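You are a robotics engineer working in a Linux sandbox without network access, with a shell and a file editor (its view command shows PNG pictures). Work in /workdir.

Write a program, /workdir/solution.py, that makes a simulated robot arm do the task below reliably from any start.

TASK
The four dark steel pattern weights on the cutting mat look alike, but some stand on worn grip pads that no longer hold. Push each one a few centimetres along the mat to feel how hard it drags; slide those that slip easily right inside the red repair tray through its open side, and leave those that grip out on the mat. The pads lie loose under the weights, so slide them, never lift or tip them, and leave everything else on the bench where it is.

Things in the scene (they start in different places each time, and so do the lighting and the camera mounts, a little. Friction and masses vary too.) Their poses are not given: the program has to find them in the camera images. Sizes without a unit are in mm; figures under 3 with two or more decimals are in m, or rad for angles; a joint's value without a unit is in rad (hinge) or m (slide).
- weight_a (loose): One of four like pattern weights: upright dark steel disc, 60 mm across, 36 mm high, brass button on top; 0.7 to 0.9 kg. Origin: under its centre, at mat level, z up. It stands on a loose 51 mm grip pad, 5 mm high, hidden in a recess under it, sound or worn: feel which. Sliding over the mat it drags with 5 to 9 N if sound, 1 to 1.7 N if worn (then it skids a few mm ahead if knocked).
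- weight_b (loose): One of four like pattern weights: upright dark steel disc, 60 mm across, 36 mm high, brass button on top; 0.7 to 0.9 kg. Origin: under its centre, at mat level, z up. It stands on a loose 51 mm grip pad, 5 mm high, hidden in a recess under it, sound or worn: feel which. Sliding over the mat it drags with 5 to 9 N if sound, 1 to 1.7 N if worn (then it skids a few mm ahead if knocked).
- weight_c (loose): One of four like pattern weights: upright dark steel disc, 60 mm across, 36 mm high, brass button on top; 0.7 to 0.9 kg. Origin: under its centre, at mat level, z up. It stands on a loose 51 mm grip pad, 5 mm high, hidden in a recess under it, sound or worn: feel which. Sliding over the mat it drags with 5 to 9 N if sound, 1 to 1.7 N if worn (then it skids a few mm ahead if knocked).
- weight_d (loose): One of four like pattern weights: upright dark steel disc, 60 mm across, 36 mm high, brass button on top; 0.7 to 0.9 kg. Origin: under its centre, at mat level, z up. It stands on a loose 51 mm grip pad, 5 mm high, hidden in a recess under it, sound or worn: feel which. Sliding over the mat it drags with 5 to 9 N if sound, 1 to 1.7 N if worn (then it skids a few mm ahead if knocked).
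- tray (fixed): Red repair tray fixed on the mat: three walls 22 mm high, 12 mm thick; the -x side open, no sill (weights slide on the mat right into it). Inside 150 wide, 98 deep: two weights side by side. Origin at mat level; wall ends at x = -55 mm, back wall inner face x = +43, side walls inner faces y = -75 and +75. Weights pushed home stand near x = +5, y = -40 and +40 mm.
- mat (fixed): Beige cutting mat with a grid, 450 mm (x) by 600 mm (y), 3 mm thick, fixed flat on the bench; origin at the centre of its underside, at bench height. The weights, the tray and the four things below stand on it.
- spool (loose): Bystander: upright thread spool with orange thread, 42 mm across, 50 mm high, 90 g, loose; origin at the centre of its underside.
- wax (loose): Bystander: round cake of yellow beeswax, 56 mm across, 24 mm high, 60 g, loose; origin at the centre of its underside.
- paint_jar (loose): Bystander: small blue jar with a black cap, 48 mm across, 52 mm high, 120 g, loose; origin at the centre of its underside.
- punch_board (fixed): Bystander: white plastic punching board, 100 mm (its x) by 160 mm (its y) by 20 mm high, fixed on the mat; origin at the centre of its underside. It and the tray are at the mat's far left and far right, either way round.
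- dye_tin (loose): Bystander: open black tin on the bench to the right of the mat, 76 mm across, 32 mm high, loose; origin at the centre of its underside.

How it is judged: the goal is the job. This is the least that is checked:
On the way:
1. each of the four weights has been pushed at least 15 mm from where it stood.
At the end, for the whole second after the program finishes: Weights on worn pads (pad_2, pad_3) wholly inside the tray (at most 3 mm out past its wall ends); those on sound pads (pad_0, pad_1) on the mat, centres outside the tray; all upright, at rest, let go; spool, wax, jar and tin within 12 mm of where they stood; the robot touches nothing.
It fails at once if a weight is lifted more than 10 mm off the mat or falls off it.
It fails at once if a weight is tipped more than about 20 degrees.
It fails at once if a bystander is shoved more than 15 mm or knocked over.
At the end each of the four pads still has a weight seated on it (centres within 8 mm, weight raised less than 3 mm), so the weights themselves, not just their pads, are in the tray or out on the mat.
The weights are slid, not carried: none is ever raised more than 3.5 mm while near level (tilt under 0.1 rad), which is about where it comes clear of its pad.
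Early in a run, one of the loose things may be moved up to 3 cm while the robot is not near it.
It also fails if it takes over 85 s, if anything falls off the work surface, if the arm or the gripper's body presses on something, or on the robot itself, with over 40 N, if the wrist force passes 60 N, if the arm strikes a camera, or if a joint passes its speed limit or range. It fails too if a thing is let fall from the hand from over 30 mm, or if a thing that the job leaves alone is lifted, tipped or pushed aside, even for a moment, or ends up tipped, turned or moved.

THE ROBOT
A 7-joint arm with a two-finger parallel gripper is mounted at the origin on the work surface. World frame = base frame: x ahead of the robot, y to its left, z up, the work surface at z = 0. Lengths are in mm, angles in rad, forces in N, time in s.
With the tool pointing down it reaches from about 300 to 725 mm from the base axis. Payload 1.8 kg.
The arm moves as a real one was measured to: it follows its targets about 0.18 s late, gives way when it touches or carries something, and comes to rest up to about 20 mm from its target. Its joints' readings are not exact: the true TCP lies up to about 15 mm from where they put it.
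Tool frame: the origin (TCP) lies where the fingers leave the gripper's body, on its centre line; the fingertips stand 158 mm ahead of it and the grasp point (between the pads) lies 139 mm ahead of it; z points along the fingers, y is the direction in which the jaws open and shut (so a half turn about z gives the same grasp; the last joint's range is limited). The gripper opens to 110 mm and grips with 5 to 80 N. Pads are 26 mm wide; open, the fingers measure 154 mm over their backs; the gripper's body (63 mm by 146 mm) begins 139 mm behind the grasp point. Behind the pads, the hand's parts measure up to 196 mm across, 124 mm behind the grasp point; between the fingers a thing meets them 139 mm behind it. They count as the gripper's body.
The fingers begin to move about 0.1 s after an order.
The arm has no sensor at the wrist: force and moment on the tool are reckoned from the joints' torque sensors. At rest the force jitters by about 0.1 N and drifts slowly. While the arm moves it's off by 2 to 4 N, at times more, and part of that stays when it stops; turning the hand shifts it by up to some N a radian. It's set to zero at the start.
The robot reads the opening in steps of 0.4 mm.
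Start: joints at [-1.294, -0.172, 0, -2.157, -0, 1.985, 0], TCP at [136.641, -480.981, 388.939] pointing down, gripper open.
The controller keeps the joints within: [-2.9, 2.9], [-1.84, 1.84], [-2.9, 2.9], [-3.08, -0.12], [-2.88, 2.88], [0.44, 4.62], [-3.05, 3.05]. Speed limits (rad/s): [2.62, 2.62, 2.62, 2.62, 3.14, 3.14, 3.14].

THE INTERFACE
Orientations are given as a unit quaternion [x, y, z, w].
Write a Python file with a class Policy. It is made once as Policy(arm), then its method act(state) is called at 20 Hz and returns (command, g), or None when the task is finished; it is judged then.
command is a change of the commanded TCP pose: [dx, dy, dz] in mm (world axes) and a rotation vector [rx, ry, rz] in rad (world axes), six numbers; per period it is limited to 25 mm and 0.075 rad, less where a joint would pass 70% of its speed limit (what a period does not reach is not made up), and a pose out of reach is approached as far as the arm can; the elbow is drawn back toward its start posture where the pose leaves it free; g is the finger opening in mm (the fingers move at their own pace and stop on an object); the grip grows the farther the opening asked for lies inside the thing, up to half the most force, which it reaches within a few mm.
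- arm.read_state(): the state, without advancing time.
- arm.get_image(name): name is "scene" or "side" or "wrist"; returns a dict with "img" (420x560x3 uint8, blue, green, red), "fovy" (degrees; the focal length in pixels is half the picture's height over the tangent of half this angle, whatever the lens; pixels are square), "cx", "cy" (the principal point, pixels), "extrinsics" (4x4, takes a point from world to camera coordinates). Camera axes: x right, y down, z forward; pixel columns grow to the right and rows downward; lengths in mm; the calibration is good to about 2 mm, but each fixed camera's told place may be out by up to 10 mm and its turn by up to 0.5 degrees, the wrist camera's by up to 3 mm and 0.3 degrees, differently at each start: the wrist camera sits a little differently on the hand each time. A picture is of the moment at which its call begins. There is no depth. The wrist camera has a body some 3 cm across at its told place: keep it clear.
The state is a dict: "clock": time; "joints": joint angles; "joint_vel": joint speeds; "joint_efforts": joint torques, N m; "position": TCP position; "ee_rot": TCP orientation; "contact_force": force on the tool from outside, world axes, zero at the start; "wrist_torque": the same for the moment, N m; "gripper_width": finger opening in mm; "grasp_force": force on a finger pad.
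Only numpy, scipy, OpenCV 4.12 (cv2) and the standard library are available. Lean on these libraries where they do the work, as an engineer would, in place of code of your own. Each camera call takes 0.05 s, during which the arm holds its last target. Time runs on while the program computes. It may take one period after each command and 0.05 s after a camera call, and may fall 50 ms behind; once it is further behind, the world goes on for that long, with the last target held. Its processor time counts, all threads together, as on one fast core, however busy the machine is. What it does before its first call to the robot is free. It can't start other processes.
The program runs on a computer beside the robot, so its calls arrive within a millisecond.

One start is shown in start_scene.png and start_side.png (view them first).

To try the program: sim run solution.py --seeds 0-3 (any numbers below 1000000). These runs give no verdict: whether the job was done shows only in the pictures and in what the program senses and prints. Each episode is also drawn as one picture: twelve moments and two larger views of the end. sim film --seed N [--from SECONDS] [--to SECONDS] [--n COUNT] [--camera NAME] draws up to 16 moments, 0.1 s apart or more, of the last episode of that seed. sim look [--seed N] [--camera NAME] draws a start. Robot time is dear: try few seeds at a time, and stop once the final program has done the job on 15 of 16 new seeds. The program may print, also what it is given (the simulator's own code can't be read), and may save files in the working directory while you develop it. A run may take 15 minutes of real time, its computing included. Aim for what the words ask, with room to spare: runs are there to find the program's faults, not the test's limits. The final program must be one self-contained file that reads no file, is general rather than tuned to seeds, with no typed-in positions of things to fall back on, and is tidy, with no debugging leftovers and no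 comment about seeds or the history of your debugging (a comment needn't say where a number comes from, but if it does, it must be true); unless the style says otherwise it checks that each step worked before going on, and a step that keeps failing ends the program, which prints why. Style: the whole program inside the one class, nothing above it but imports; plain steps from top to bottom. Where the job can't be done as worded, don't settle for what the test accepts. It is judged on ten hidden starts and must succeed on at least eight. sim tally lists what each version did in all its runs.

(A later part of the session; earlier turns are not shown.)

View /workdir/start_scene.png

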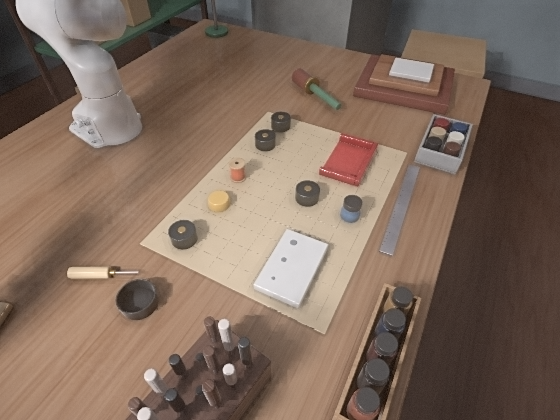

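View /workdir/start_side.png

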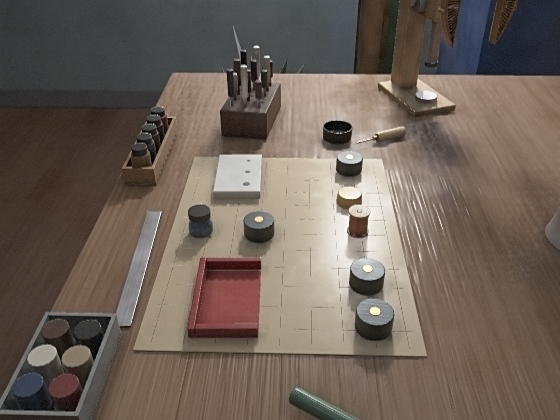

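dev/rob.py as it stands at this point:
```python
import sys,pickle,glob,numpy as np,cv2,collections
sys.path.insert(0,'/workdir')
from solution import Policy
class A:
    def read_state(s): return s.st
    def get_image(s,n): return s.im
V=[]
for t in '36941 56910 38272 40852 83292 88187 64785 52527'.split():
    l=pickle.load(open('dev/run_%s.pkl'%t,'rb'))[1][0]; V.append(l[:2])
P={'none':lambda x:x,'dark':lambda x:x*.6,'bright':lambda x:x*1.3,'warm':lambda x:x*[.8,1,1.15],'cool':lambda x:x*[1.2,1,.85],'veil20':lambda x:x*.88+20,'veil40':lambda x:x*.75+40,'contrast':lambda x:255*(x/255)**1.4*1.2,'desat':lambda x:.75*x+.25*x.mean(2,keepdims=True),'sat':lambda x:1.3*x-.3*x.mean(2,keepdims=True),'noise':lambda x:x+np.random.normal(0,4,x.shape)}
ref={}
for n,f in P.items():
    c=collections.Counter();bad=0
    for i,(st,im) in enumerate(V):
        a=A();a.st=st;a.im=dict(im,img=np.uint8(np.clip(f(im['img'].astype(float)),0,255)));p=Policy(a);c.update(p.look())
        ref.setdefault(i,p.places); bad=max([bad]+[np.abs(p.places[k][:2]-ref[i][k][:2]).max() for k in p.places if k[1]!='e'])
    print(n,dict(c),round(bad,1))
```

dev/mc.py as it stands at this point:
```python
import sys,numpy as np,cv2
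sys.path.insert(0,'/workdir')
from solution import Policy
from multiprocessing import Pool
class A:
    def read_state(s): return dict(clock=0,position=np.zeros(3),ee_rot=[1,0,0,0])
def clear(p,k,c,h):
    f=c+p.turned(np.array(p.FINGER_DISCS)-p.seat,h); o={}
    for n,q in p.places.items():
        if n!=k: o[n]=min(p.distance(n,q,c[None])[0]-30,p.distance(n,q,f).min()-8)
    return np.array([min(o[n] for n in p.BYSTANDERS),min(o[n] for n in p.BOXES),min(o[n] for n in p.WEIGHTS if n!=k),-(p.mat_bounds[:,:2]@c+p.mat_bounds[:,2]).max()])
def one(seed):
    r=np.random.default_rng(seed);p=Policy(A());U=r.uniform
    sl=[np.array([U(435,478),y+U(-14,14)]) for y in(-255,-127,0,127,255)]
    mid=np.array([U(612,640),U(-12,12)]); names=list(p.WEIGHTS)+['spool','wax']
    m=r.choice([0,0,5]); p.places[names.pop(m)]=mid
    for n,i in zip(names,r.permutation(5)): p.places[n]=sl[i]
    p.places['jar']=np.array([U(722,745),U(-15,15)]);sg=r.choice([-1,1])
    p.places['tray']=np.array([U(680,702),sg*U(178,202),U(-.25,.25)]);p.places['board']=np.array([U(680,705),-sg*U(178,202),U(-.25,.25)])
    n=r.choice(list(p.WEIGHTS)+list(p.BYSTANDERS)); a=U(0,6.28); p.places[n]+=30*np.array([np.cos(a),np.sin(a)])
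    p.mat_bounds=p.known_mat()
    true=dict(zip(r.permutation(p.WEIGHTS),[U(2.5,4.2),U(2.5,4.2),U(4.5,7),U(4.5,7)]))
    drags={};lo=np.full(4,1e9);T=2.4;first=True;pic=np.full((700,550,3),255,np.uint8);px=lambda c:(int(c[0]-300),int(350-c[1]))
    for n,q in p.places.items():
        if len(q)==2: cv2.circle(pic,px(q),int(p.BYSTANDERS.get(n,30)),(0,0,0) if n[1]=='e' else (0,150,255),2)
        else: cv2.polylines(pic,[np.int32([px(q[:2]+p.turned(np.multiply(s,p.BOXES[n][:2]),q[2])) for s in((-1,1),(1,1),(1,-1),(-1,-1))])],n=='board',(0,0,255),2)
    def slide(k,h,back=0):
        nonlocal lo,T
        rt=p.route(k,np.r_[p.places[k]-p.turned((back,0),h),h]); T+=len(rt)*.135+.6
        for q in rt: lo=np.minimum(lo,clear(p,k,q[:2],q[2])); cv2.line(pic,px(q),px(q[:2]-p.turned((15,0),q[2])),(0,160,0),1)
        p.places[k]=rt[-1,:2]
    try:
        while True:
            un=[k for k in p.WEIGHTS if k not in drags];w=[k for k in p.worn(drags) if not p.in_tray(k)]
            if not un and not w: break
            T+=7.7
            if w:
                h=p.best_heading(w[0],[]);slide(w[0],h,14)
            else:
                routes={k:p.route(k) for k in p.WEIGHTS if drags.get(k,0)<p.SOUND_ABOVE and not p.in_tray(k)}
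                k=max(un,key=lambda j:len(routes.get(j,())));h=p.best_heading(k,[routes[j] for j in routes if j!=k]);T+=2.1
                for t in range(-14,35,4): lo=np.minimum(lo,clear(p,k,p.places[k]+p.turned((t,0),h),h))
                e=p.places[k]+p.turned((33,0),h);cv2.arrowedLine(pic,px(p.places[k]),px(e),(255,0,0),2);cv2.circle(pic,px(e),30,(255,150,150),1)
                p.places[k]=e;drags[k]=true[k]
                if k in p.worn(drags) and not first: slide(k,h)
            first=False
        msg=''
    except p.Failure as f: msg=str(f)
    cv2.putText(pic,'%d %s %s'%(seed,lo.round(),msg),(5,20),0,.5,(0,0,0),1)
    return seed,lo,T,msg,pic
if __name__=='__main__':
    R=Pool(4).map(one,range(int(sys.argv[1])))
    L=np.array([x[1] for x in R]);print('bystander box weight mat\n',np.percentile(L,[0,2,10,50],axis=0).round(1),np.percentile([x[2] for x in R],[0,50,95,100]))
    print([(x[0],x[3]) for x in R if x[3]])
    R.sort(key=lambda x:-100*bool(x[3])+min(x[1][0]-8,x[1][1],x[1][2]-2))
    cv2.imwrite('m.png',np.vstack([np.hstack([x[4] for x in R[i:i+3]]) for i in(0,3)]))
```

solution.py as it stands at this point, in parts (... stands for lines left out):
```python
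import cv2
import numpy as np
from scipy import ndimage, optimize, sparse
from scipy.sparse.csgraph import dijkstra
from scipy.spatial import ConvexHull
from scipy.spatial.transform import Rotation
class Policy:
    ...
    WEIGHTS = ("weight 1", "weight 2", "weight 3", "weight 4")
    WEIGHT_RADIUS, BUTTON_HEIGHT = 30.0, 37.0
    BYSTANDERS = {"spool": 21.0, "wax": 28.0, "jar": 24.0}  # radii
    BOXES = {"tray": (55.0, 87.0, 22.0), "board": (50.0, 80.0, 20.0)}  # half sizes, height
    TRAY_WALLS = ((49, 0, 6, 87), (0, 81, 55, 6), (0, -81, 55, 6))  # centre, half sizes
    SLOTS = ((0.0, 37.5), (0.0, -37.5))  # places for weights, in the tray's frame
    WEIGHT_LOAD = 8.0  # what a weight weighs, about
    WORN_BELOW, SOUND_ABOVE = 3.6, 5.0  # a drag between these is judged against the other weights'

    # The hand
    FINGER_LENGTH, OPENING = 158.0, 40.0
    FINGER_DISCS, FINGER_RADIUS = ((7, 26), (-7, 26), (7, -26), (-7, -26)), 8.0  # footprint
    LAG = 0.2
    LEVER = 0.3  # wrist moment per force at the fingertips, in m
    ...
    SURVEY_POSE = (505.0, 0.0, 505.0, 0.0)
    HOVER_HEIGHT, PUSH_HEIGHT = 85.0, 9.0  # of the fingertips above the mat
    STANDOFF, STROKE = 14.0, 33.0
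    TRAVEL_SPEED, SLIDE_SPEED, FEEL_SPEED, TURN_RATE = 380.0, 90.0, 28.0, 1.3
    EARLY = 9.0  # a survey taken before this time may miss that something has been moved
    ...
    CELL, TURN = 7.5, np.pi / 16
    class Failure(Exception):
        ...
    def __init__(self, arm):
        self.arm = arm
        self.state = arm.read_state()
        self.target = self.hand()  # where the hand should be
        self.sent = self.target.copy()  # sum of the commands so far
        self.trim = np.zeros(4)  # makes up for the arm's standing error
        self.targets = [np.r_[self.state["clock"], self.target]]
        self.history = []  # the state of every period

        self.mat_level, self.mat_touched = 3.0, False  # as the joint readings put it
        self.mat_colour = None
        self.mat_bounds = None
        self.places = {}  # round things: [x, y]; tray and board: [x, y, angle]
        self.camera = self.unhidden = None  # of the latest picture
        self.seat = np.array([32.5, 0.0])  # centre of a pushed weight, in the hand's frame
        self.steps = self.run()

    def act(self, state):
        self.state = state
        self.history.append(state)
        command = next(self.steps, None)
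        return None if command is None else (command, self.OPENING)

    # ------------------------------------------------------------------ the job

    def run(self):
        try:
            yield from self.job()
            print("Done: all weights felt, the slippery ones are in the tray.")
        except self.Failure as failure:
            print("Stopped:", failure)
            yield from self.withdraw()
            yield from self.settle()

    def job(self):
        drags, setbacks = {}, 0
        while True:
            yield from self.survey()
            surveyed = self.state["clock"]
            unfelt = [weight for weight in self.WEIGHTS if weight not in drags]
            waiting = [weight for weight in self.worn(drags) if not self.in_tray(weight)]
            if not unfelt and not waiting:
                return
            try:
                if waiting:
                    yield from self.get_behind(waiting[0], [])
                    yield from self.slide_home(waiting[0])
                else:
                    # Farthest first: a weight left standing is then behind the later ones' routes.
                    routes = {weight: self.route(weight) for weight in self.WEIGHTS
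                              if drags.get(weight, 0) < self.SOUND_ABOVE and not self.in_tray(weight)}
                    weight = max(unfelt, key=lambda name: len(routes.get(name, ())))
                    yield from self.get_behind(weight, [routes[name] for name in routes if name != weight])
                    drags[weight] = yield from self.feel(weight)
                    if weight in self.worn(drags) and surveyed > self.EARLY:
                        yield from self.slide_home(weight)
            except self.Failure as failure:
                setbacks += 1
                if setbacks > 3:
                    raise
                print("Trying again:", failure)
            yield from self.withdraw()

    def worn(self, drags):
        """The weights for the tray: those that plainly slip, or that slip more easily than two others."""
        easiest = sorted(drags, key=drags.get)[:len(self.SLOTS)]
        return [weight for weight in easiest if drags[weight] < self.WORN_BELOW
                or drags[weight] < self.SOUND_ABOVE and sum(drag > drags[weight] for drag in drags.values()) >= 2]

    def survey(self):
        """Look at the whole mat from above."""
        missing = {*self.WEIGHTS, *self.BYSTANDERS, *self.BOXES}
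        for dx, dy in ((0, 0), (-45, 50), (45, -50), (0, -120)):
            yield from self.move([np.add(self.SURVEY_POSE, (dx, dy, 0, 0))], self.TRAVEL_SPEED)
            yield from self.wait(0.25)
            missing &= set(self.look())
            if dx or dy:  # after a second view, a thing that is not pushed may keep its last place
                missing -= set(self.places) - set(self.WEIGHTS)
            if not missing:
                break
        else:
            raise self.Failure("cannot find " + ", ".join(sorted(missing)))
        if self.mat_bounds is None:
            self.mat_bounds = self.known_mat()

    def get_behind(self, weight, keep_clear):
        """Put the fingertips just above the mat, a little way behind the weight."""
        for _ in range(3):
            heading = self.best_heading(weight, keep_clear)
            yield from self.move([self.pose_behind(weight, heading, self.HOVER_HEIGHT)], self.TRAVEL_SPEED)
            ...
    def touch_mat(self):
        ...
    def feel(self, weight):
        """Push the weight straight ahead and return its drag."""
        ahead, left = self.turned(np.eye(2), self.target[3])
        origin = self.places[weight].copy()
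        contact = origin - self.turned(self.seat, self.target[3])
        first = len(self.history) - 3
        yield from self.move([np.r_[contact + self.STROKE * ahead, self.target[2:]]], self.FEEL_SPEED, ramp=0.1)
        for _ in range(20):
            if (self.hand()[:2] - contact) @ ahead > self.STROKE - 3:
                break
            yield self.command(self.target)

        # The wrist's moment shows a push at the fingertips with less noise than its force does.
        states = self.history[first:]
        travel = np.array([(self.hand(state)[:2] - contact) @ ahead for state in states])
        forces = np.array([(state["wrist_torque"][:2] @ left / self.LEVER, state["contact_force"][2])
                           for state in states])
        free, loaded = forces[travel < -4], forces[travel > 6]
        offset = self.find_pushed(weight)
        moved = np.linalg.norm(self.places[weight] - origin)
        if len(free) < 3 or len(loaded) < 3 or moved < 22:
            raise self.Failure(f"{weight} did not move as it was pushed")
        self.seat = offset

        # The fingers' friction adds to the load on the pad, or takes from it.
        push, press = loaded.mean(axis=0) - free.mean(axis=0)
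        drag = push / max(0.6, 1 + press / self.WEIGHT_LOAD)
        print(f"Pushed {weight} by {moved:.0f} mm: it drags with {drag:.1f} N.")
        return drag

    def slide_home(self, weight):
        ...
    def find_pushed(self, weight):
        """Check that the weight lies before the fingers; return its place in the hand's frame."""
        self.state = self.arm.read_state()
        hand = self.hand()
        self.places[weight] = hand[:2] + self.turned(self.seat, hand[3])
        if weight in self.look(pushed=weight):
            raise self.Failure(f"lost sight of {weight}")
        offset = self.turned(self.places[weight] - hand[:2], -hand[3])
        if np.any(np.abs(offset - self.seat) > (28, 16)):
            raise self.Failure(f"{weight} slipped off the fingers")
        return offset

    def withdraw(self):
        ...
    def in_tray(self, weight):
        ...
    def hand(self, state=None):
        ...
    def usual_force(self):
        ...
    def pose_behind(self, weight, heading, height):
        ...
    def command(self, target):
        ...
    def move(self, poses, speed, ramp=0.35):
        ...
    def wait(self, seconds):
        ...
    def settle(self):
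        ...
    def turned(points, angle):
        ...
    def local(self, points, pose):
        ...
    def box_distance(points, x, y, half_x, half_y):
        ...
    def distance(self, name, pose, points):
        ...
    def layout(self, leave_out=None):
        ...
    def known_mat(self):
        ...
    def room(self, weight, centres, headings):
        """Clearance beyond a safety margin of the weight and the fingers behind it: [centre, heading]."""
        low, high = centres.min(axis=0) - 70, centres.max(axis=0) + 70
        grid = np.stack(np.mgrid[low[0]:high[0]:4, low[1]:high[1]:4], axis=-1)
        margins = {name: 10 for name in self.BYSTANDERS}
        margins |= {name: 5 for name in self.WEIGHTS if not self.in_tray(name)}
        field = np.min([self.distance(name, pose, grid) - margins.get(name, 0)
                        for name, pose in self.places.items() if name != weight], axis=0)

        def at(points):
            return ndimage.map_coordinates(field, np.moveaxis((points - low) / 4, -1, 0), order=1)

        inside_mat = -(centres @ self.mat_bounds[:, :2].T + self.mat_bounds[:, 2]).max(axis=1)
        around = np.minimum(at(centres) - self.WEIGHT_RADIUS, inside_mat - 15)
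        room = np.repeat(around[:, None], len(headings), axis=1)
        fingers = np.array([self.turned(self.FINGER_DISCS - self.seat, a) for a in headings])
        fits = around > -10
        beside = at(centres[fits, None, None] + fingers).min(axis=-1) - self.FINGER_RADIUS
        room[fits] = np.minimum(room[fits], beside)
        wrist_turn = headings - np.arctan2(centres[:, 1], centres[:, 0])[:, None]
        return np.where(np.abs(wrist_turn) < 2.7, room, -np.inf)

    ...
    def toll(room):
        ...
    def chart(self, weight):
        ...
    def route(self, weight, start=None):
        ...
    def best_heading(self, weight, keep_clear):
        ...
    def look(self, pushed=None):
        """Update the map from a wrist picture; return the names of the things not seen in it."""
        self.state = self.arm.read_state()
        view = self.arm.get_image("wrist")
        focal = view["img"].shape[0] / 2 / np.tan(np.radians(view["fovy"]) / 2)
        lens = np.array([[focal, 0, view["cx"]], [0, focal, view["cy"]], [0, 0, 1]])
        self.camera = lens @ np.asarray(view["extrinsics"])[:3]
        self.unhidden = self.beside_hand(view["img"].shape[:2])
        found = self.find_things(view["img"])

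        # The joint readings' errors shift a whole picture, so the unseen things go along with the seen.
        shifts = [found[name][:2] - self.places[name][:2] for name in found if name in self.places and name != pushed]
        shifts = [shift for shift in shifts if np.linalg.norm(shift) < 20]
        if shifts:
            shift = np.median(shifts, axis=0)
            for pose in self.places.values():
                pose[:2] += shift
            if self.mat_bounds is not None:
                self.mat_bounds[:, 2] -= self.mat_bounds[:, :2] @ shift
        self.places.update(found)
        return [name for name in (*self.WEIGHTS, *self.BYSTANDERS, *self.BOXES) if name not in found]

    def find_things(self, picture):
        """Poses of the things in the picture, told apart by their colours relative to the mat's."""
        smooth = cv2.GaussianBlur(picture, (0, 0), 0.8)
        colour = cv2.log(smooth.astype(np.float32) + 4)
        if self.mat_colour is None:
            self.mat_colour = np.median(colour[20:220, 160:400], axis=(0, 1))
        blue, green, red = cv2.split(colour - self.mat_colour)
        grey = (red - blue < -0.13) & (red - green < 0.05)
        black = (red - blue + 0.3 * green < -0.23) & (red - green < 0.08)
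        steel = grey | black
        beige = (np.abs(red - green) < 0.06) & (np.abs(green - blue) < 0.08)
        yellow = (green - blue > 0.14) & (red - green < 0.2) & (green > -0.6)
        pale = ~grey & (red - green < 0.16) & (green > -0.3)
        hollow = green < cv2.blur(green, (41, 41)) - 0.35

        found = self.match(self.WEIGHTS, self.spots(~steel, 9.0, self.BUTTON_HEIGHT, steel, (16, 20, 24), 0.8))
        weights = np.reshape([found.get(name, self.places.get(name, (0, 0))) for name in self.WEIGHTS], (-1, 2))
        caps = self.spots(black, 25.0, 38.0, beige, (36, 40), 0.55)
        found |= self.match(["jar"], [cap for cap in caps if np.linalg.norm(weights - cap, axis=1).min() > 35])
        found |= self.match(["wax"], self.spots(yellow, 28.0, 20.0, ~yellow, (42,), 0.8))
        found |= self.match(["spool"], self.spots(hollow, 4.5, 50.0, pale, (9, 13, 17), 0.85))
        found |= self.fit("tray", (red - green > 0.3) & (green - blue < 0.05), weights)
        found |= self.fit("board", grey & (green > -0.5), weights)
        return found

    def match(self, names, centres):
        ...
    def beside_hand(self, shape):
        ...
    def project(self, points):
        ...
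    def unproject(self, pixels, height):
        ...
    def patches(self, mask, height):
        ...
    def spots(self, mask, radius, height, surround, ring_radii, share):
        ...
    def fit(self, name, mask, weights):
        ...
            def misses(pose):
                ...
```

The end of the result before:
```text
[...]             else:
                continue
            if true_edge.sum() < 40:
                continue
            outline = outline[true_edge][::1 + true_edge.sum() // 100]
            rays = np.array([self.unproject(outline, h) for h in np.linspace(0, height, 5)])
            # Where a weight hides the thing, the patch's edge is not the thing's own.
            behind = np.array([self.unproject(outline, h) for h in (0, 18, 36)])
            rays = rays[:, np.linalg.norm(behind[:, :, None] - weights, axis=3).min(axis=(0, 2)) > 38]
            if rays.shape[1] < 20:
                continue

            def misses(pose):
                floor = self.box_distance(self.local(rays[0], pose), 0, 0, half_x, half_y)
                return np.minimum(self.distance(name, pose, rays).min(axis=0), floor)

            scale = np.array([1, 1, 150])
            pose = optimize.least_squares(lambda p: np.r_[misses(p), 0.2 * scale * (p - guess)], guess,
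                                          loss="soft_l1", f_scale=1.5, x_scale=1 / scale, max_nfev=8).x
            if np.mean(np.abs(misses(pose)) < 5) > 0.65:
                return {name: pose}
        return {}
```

```bash
cd /workdir; python3 - <<'E'
s=open('solution.py').read()
def rep(a,b):
    global s
    assert a in s,a
    s=s.replace(a,b)
def between(a,b,new):
    global s
    i=s.index(a); j=s.index(b,i); s=s[:i]+new+s[j:]
rep('''self.fit("tray", (red - green > 0.3) & (green - blue < 0.05), weights)''','''self.fit("tray", crimson, weights)''')
rep('''        pale = ~grey''','''        crimson = (red - 2 * green + blue > 0.25) & (red - green > 0.15)
        pale = ~grey''')
between("    def run(self):","    def survey(self):",'''    def run(self):
        try:
            yield from self.job()
        except self.Failure as failure:
            print("Stopped:", failure)
            yield from self.withdraw()
            yield from self.settle()

    def job(self):
        yield from self.survey()
        self.mat_bounds = self.known_mat()
        first_seen = {name: self.places[name].copy() for name in self.BYSTANDERS}

        setbacks = 0
        while len(self.drags) < len(self.WEIGHTS) or self.waiting():
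            try:
                if self.waiting():
                    yield from self.fetch(self.waiting()[0])
                else:
                    yield from self.try_next()
            except self.Failure as failure:
                setbacks += 1
                if setbacks > 3:
                    raise
                print("Trying again:", failure)
            yield from self.withdraw()
            yield from self.survey()

        for weight in self.worn():
            x, y = self.local(self.places[weight], self.places["tray"])
            print(f"Worn {weight} stands in the tray at x = {x:.0f}, y = {y:.0f} mm.")
        shift = max(np.linalg.norm(self.places[name] - place) for name, place in first_seen.items())
        print(f"Done. Spool, wax and jar stand within {shift:.0f} mm of where they were first seen.")

    def try_next(self):
        """Feel the weight farthest from the tray, so that it is in no later one's way; if worn, go on."""
        map_is_sure = self.state["clock"] > self.EARLY
        routes = {name: self.route(name) for name in self.WEIGHTS
                  if self.drags.get(name, 0) < self.SOUND_ABOVE and not self.in_tray(name)}
        unfelt = [name for name in self.WEIGHTS if name not in self.drags]
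        weight = max(unfelt, key=lambda name: len(routes.get(name, ())))
        yield from self.get_behind(weight, [routes[name] for name in routes if name != weight])
        self.drags[weight] = yield from self.feel(weight)
        if weight in self.worn() and map_is_sure:
            yield from self.slide_home(weight)

    def fetch(self, weight):
        yield from self.get_behind(weight, [])
        yield from self.slide_home(weight)

    def worn(self):
        """The weights for the tray: those that plainly slip, or that slip more easily than two others."""
        ranked = sorted(self.drags, key=self.drags.get)
        return [name for rank, name in enumerate(ranked[:len(self.SLOTS)])
                if self.drags[name] < (self.SOUND_ABOVE if rank + 2 < len(ranked) else self.WORN_BELOW)]

    def waiting(self):
        return [name for name in self.worn() if not self.in_tray(name)]

''')
rep('''            if not missing:
                break
        else:
            raise self.Failure("cannot find " + ", ".join(sorted(missing)))
        if self.mat_bounds is None:
            self.mat_bounds = self.known_mat()
''','''            if not missing:
                return
        raise self.Failure("cannot find " + ", ".join(sorted(missing)))
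''')
rep('''        self.steps = self.run()''','''        self.drags = {}  # of the weights felt so far
        self.steps = self.run()''')
rep('''        self.state = self.arm.read_state()
        hand = self.hand()''','''        self.state = self.arm.read_state()
        hand = self.hand()''')
open('solution.py','w').write(s)
E
python3 dev/rob.py; awk 'length>120' solution.py
cat > dev/ex6t.py <<'E'

class Policy(Policy):
    def try_next(s):
        if not s.drags and not hasattr(s,'_d'):
            s._d=1
            w=max(s.WEIGHTS,key=lambda n:len(s.route(n))); y=s.places[w][1]
            s.places[w]=s.places[w]+((30,0) if s.places['tray'][1]>0 else (10,-28*np.sign(y))); print('corrupted',w)
        yield from super().try_next()
E
cat solution.py dev/tail.py dev/ex6t.py > dev/ex6.py; sim run dev/ex6.py --seeds 11,13 | tee dev/out.txt | grep -v " mat "; python3 dev/an.py $(awk '/ log /{print $2}' dev/out.txt)
```

```text
none {} 0
dark {} 0.4
bright {} 0.4
warm {} 0.3
cool {} 0.3
veil20 {} 1.5
veil40 {'weight 1': 1, 'weight 2': 1, 'weight 3': 1, 'weight 4': 1, 'wax': 1, 'jar': 2, 'spool': 1} 20.4
contrast {} 3.6
desat {'wax': 1} 3.2
sat {} 1.6
noise {} 0.7
seed 11: ran (63.42 s, 1.12 s of it while the program computed)
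  peaks (forces smoothed over 0.04 s; joint_speed as a share of its limit): {'wrist_N': 12.64, 'joint_speed': 0.58}
  printed:
    corrupted weight 1
    Pushed weight 1 by 30 mm: it drags with 3.6 N.
    Pushed weight 4 by 31 mm: it drags with 5.1 N.
    Pushed weight 3 by 32 mm: it drags with 6.5 N.
       home [  4.4 -37.9] seat [31.4 -0.5] t=46.6
    Pushed weight 2 by 30 mm: it drags with 1.9 N.
       home [ 2.1 37. ] seat [30.9 -0.8] t=59.4
    Worn weight 2 stands in the tray at x = 6, y = 38 mm.
    Worn weight 1 stands in the tray at x = 4, y = -38 mm.
    Done. Spool, wax and jar stand within 1 mm of where they were first seen.
       log 88187
seed 13: ran (65.3 s, 0.75 s of it while the program computed)
  peaks (forces smoothed over 0.04 s; joint_speed as a share of its limit): {'wrist_N': 14.03, 'joint_speed': 0.55}
  printed:
    corrupted weight 4
    Pushed weight 4 by 31 mm: it drags with 2.4 N.
       home [ -0.8 -36.4] seat [32.8 -1.7] t=26.0
    Pushed weight 3 by 31 mm: it drags with 2.9 N.
       home [ 4.  38.2] seat [33.7 -1.9] t=42.8
    Pushed weight 1 by 29 mm: it drags with 7.0 N.
    Pushed weight 2 by 30 mm: it drags with 6.5 N.
    Worn weight 4 stands in the tray at x = 3, y = -41 mm.
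    Worn weight 3 stands in the tray at x = 4, y = 38 mm.
    Done. Spool, wax and jar stand within 1 mm of where they were first seen.
       log 52527
seed 11 drawn, picture: /workdir/pics/film_21_11.png
seed 13 drawn, picture: /workdir/pics/film_21_13.png
2 run
== 88187
  feel weight 1 hd 1.36 Fx 3.8 Fz -2.7 Ty 2.5 Fzmin -3.4 z [7.  7.5] dur 1.9
  feel weight 4 hd 0.96 Fx 8.1 Fz 4.7 Ty 8.0 Fzmin -0.9 z [12.2 12.9] dur 2.0
  feel weight 3 hd 1.36 Fx 5.6 Fz -1.8 Ty 5.1 Fzmin -2.3 z [ 9.4 10.3] dur 1.9
  feel weight 2 hd 0.38 Fx 2.7 Fz 2.4 Ty 2.4 Fzmin -0.5 z [10.4 14.2] dur 1.9
  slide dur 9.2 lat 8.1 z [ 8.4 12.2]
  slide dur 3.7 lat 3.5 z [10.6 11.7]
  durations {'survey': [2.4, 2.0, 1.7, 1.7, 1.8, 1.9], 'get_behind': [7.5, 4.8, 4.6, 4.8, 4.7], 'withdraw': [0.8, 0.7, 0.7, 0.7, 0.8]}
    weight 1 [35, 36, 36, 472, 472]    weight 2 [0, 1, 1, 1, 265]    weight 3 [1, 1, 35, 34, 34]    weight 4 [0, 33, 33, 34, 33]    jar [0, 1, 0, 1, 1]    wax [1, 2, 1, 1, 0]    spool [0, 1, 1, 1, 1]
== 52527
  feel weight 4 hd 0.08 Fx 3.4 Fz 1.4 Ty 2.8 Fzmin 0.3 z [10.8 12.5] dur 1.8
  feel weight 3 hd -1.48 Fx 3.5 Fz -1.2 Ty 2.5 Fzmin -2.3 z [7.8 7.9] dur 1.9
  feel weight 1 hd -1.30 Fx 10.7 Fz 3.3 Ty 9.8 Fzmin -1.0 z [11.6 12.6] dur 2.1
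  feel weight 2 hd 0.29 Fx 11.2 Fz 6.3 Ty 11.5 Fzmin 2.4 z [12.  12.3] dur 2.0
  slide dur 8.1 lat 8.2 z [ 7.3 13.1]
  slide dur 7.5 lat 9.6 z [ 7.6 11.9]
  durations {'survey': [2.4, 1.8, 1.9, 1.8, 1.8, 1.9], 'get_behind': [6.3, 4.8, 4.9, 4.6, 4.8], 'withdraw': [0.8, 0.8, 0.7, 0.7, 0.7]}
    weight 1 [1, 2, 0, 31, 31]    weight 2 [1, 3, 1, 0, 31]    weight 3 [1, 2, 375, 375, 376]    weight 4 [34, 513, 514, 515, 516]    jar [1, 2, 1, 1, 1]    wax [1, 2, 1, 1, 1]    spool [1, 2, 1, 1, 1]
```

```bash
cd /workdir; python3 - <<'E'
s=open('solution.py').read()
a='''        # The fingers' friction adds to the load on the pad, or takes from it.
'''
assert a in s
s=s.replace(a,'''        # The fingers' friction changes the load on the pad. Its reading is noisy, so it counts half.
''').replace("push / max(0.6, 1 + press / self.WEIGHT_LOAD)","push / max(0.7, 1 + 0.5 * press / self.WEIGHT_LOAD)").replace("= 3.6, 5.0","= 3.7, 5.0")
open('solution.py','w').write(s)
E
cat > dev/ends.py <<'E'
import cv2,numpy as np,sys,glob,os
I=[cv2.imread(max(glob.glob(f'/workdir/pics/film_*_{s}.png'),key=os.path.getmtime)) for s in sys.argv[1:]]
cv2.imwrite('/workdir/m.png',np.vstack([np.hstack([cv2.resize(np.hstack([i[:225,:300],i[450:675,900:]]),None,fx=1.6,fy=1.6),cv2.resize(i[675:],None,fx=.8,fy=.8)]) for i in I]))
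E
sim run solution.py --seeds 100-103 | grep -v drawn; python3 dev/ends.py 100 101 102 103
```

View /workdir/m.png

```text
seed 100: ran (49.54 s, 1.19 s of it while the program computed)
  peaks (forces smoothed over 0.04 s; joint_speed as a share of its limit): {'wrist_N': 12.42, 'joint_speed': 0.56}
  printed:
    Pushed weight 1 by 30 mm: it drags with 4.7 N.
    Pushed weight 4 by 31 mm: it drags with 2.6 N.
    Pushed weight 2 by 30 mm: it drags with 2.8 N.
    Pushed weight 3 by 31 mm: it drags with 4.9 N.
    Worn weight 4 stands in the tray at x = 5, y = 38 mm.
    Worn weight 2 stands in the tray at x = 5, y = -37 mm.
    Done. Spool, wax and jar stand within 3 mm of where they were first seen.
seed 101: ran (69.58 s, 1.12 s of it while the program computed)
  peaks (forces smoothed over 0.04 s; joint_speed as a share of its limit): {'wrist_N': 12.7, 'joint_speed': 0.59}
  printed:
    Pushed weight 4 by 30 mm: it drags with 2.0 N.
    Pushed weight 3 by 29 mm: it drags with 6.7 N.
    Pushed weight 2 by 31 mm: it drags with 3.8 N.
    Pushed weight 1 by 32 mm: it drags with 7.6 N.
    Worn weight 4 stands in the tray at x = 5, y = -39 mm.
    Worn weight 2 stands in the tray at x = 4, y = 38 mm.
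    Done. Spool, wax and jar stand within 1 mm of where they were first seen.
seed 102: ran (51.88 s, 0.97 s of it while the program computed)
  peaks (forces smoothed over 0.04 s; joint_speed as a share of its limit): {'wrist_N': 12.09, 'joint_speed': 0.57}
  printed:
    Pushed weight 1 by 34 mm: it drags with 4.1 N.
    Pushed weight 3 by 31 mm: it drags with 5.7 N.
    Pushed weight 4 by 32 mm: it drags with 2.3 N.
    Pushed weight 2 by 31 mm: it drags with 2.8 N.
    Worn weight 4 stands in the tray at x = 2, y = 39 mm.
    Worn weight 2 stands in the tray at x = 5, y = -39 mm.
    Done. Spool, wax and jar stand within 1 mm of where they were first seen.
seed 103: ran (60.4 s, 0.8 s of it while the program computed)
  peaks (forces smoothed over 0.04 s; joint_speed as a share of its limit): {'wrist_N': 12.25, 'joint_speed': 0.56}
  printed:
    Pushed weight 3 by 32 mm: it drags with 2.2 N.
    Pushed weight 2 by 31 mm: it drags with 5.2 N.
    Pushed weight 4 by 32 mm: it drags with 4.8 N.
    Pushed weight 1 by 30 mm: it drags with 2.5 N.
    Worn weight 3 stands in the tray at x = 2, y = -37 mm.
    Worn weight 1 stands in the tray at x = 5, y = 39 mm.
    Done. Spool, wax and jar stand within 1 mm of where they were first seen.
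4 run
```

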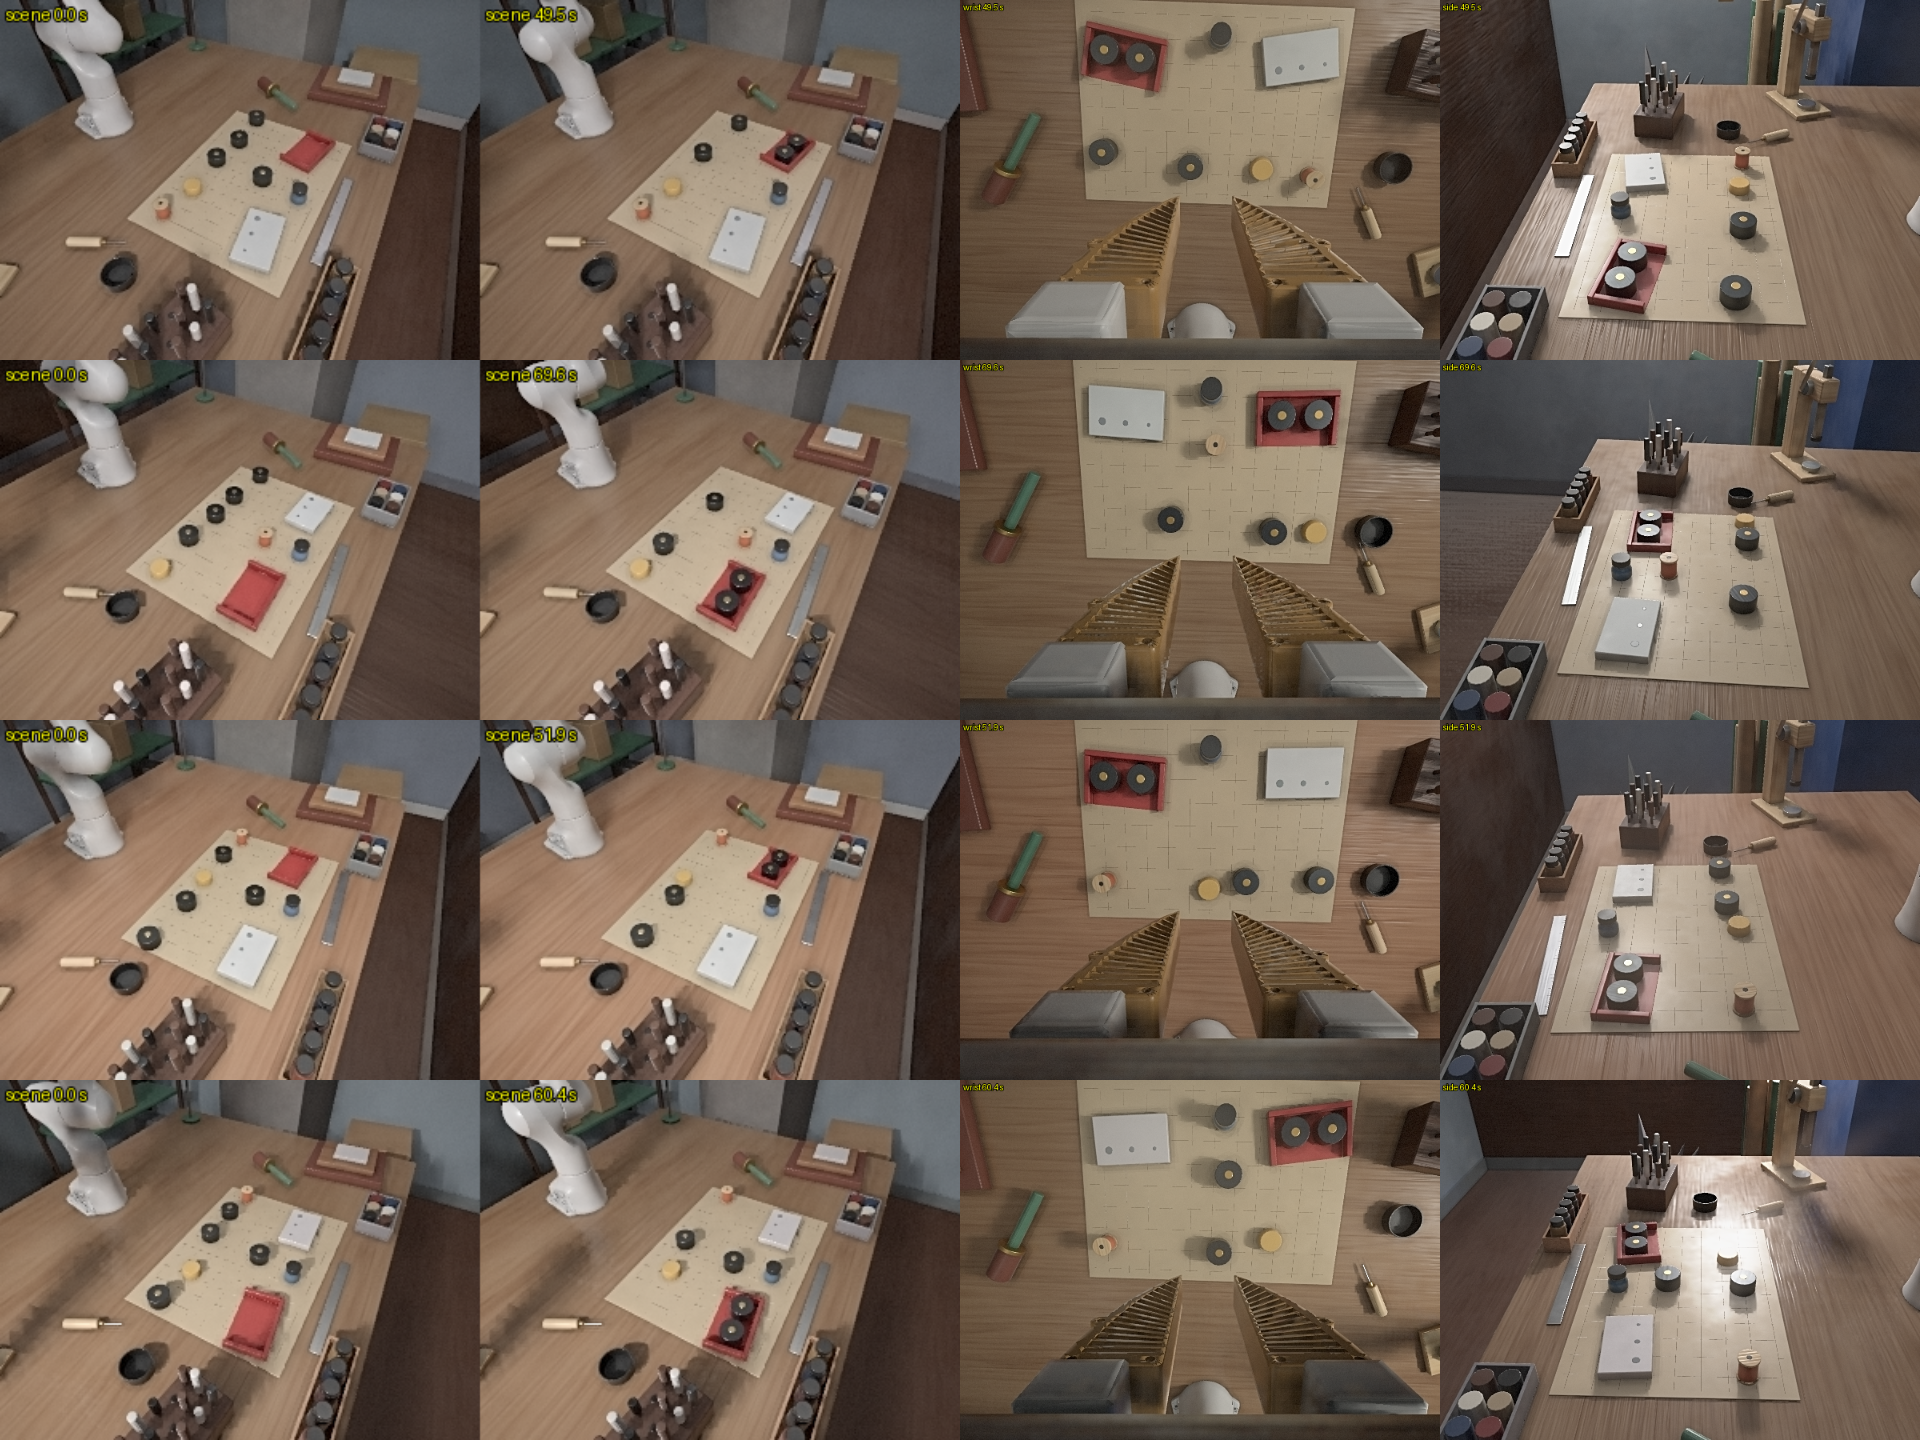

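```bash
cd /workdir; cat > dev/tin.py <<'E'
import sys,pickle,glob,numpy as np,cv2
sys.path.insert(0,'/workdir')
from solution import Policy
class A:
    def read_state(s): return s.st
    def get_image(s,n): return s.im
V=[pickle.load(open('dev/run_%s.pkl'%t,'rb'))[1][0][:2] for t in '36941 56910 38272 40852 83292 88187 64785 52527'.split()]
V+=[pickle.load(open(f,'rb'))[1][0][2:] for f in sorted(glob.glob('dev/sv_*'))]
for st,im in V:
    a=A();a.st,a.im=st,im;p=Policy(a);p.look();B=p.known_mat()
    c=np.log(cv2.GaussianBlur(im['img'],(0,0),.8).astype(np.float32)+4); b,g,r=cv2.split(c-p.mat_colour)
    m=(r-b+.3*g<-.1)&(r-g<.12)
    print([(ce.round().tolist(),round(sz),round((B[:,:2]@ce+B[:,2]).max()-38)) for o,te,ce,sz in p.patches(m,20) if sz>15 and ce[1]<-340 and 350<ce[0]<620],round(min(q[1] for q in p.places.values())))
E
python3 dev/tin.py
```

```text
[([510.0, -406.0], 34, 63)] -268
[([452.0, -465.0], 39, 128)] -268
[([494.0, -446.0], 41, 99)] -280
[([467.0, -431.0], 39, 88)] -283
[([495.0, -431.0], 40, 94), ([610.0, -483.0], 20, 137)] -266
[([457.0, -468.0], 39, 111)] -289
[([511.0, -467.0], 41, 102)] -298
[([471.0, -473.0], 41, 113)] -292
[([467.0, -432.0], 39, 89)] -283
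[([452.0, -465.0], 39, 129)] -268
[([495.0, -447.0], 41, 100)] -280
[([467.0, -404.0], 41, 71)] -264
[([375.0, -465.0], 57, 141), ([496.0, -431.0], 40, 86)] -275
[([472.0, -446.0], 40, 85)] -298
```

```bash
cd /workdir; python3 - <<'E'
s=open('solution.py').read()
a='''                        for name, pose in self.places.items() if name != weight], axis=0)
'''
assert a in s
s=s.replace(a,a+'''        # The tin stands to the right of the mat, so on that side the fingers stay near the mat.
        right = self.mat_bounds[self.mat_bounds[:, 1] < -0.95]
        field = np.minimum(field, 35 - (grid @ right[:, :2].T + right[:, 2]).max(axis=-1, initial=-np.inf))
''').replace("= 3.7, 5.0","= 3.2, 5.0")
open('solution.py','w').write(s)
t=open('dev/mc.py').read()
t=t.replace("p.worn(drags)","p.worn()").replace("drags={};","drags=p.drags;").replace("U(2.5,4.2),U(2.5,4.2),U(4.5,7),U(4.5,7)","U(2.2,3.9),U(2.2,3.9),U(4.2,7),U(4.2,7)")
open('dev/mc.py','w').write(t)
E
OMP_NUM_THREADS=1 python3 dev/mc.py 240
```

View /workdir/m.png

```text
bystander box weight mat
 [[ 4.1 -7.4 -0.9 10.6]
 [ 9.7  3.5  4.8 15.4]
 [16.4  3.5 10.8 15.4]
 [26.4  3.5 11.  15.6]] [49.01    60.9625  71.70675 74.535  ]
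[]
```

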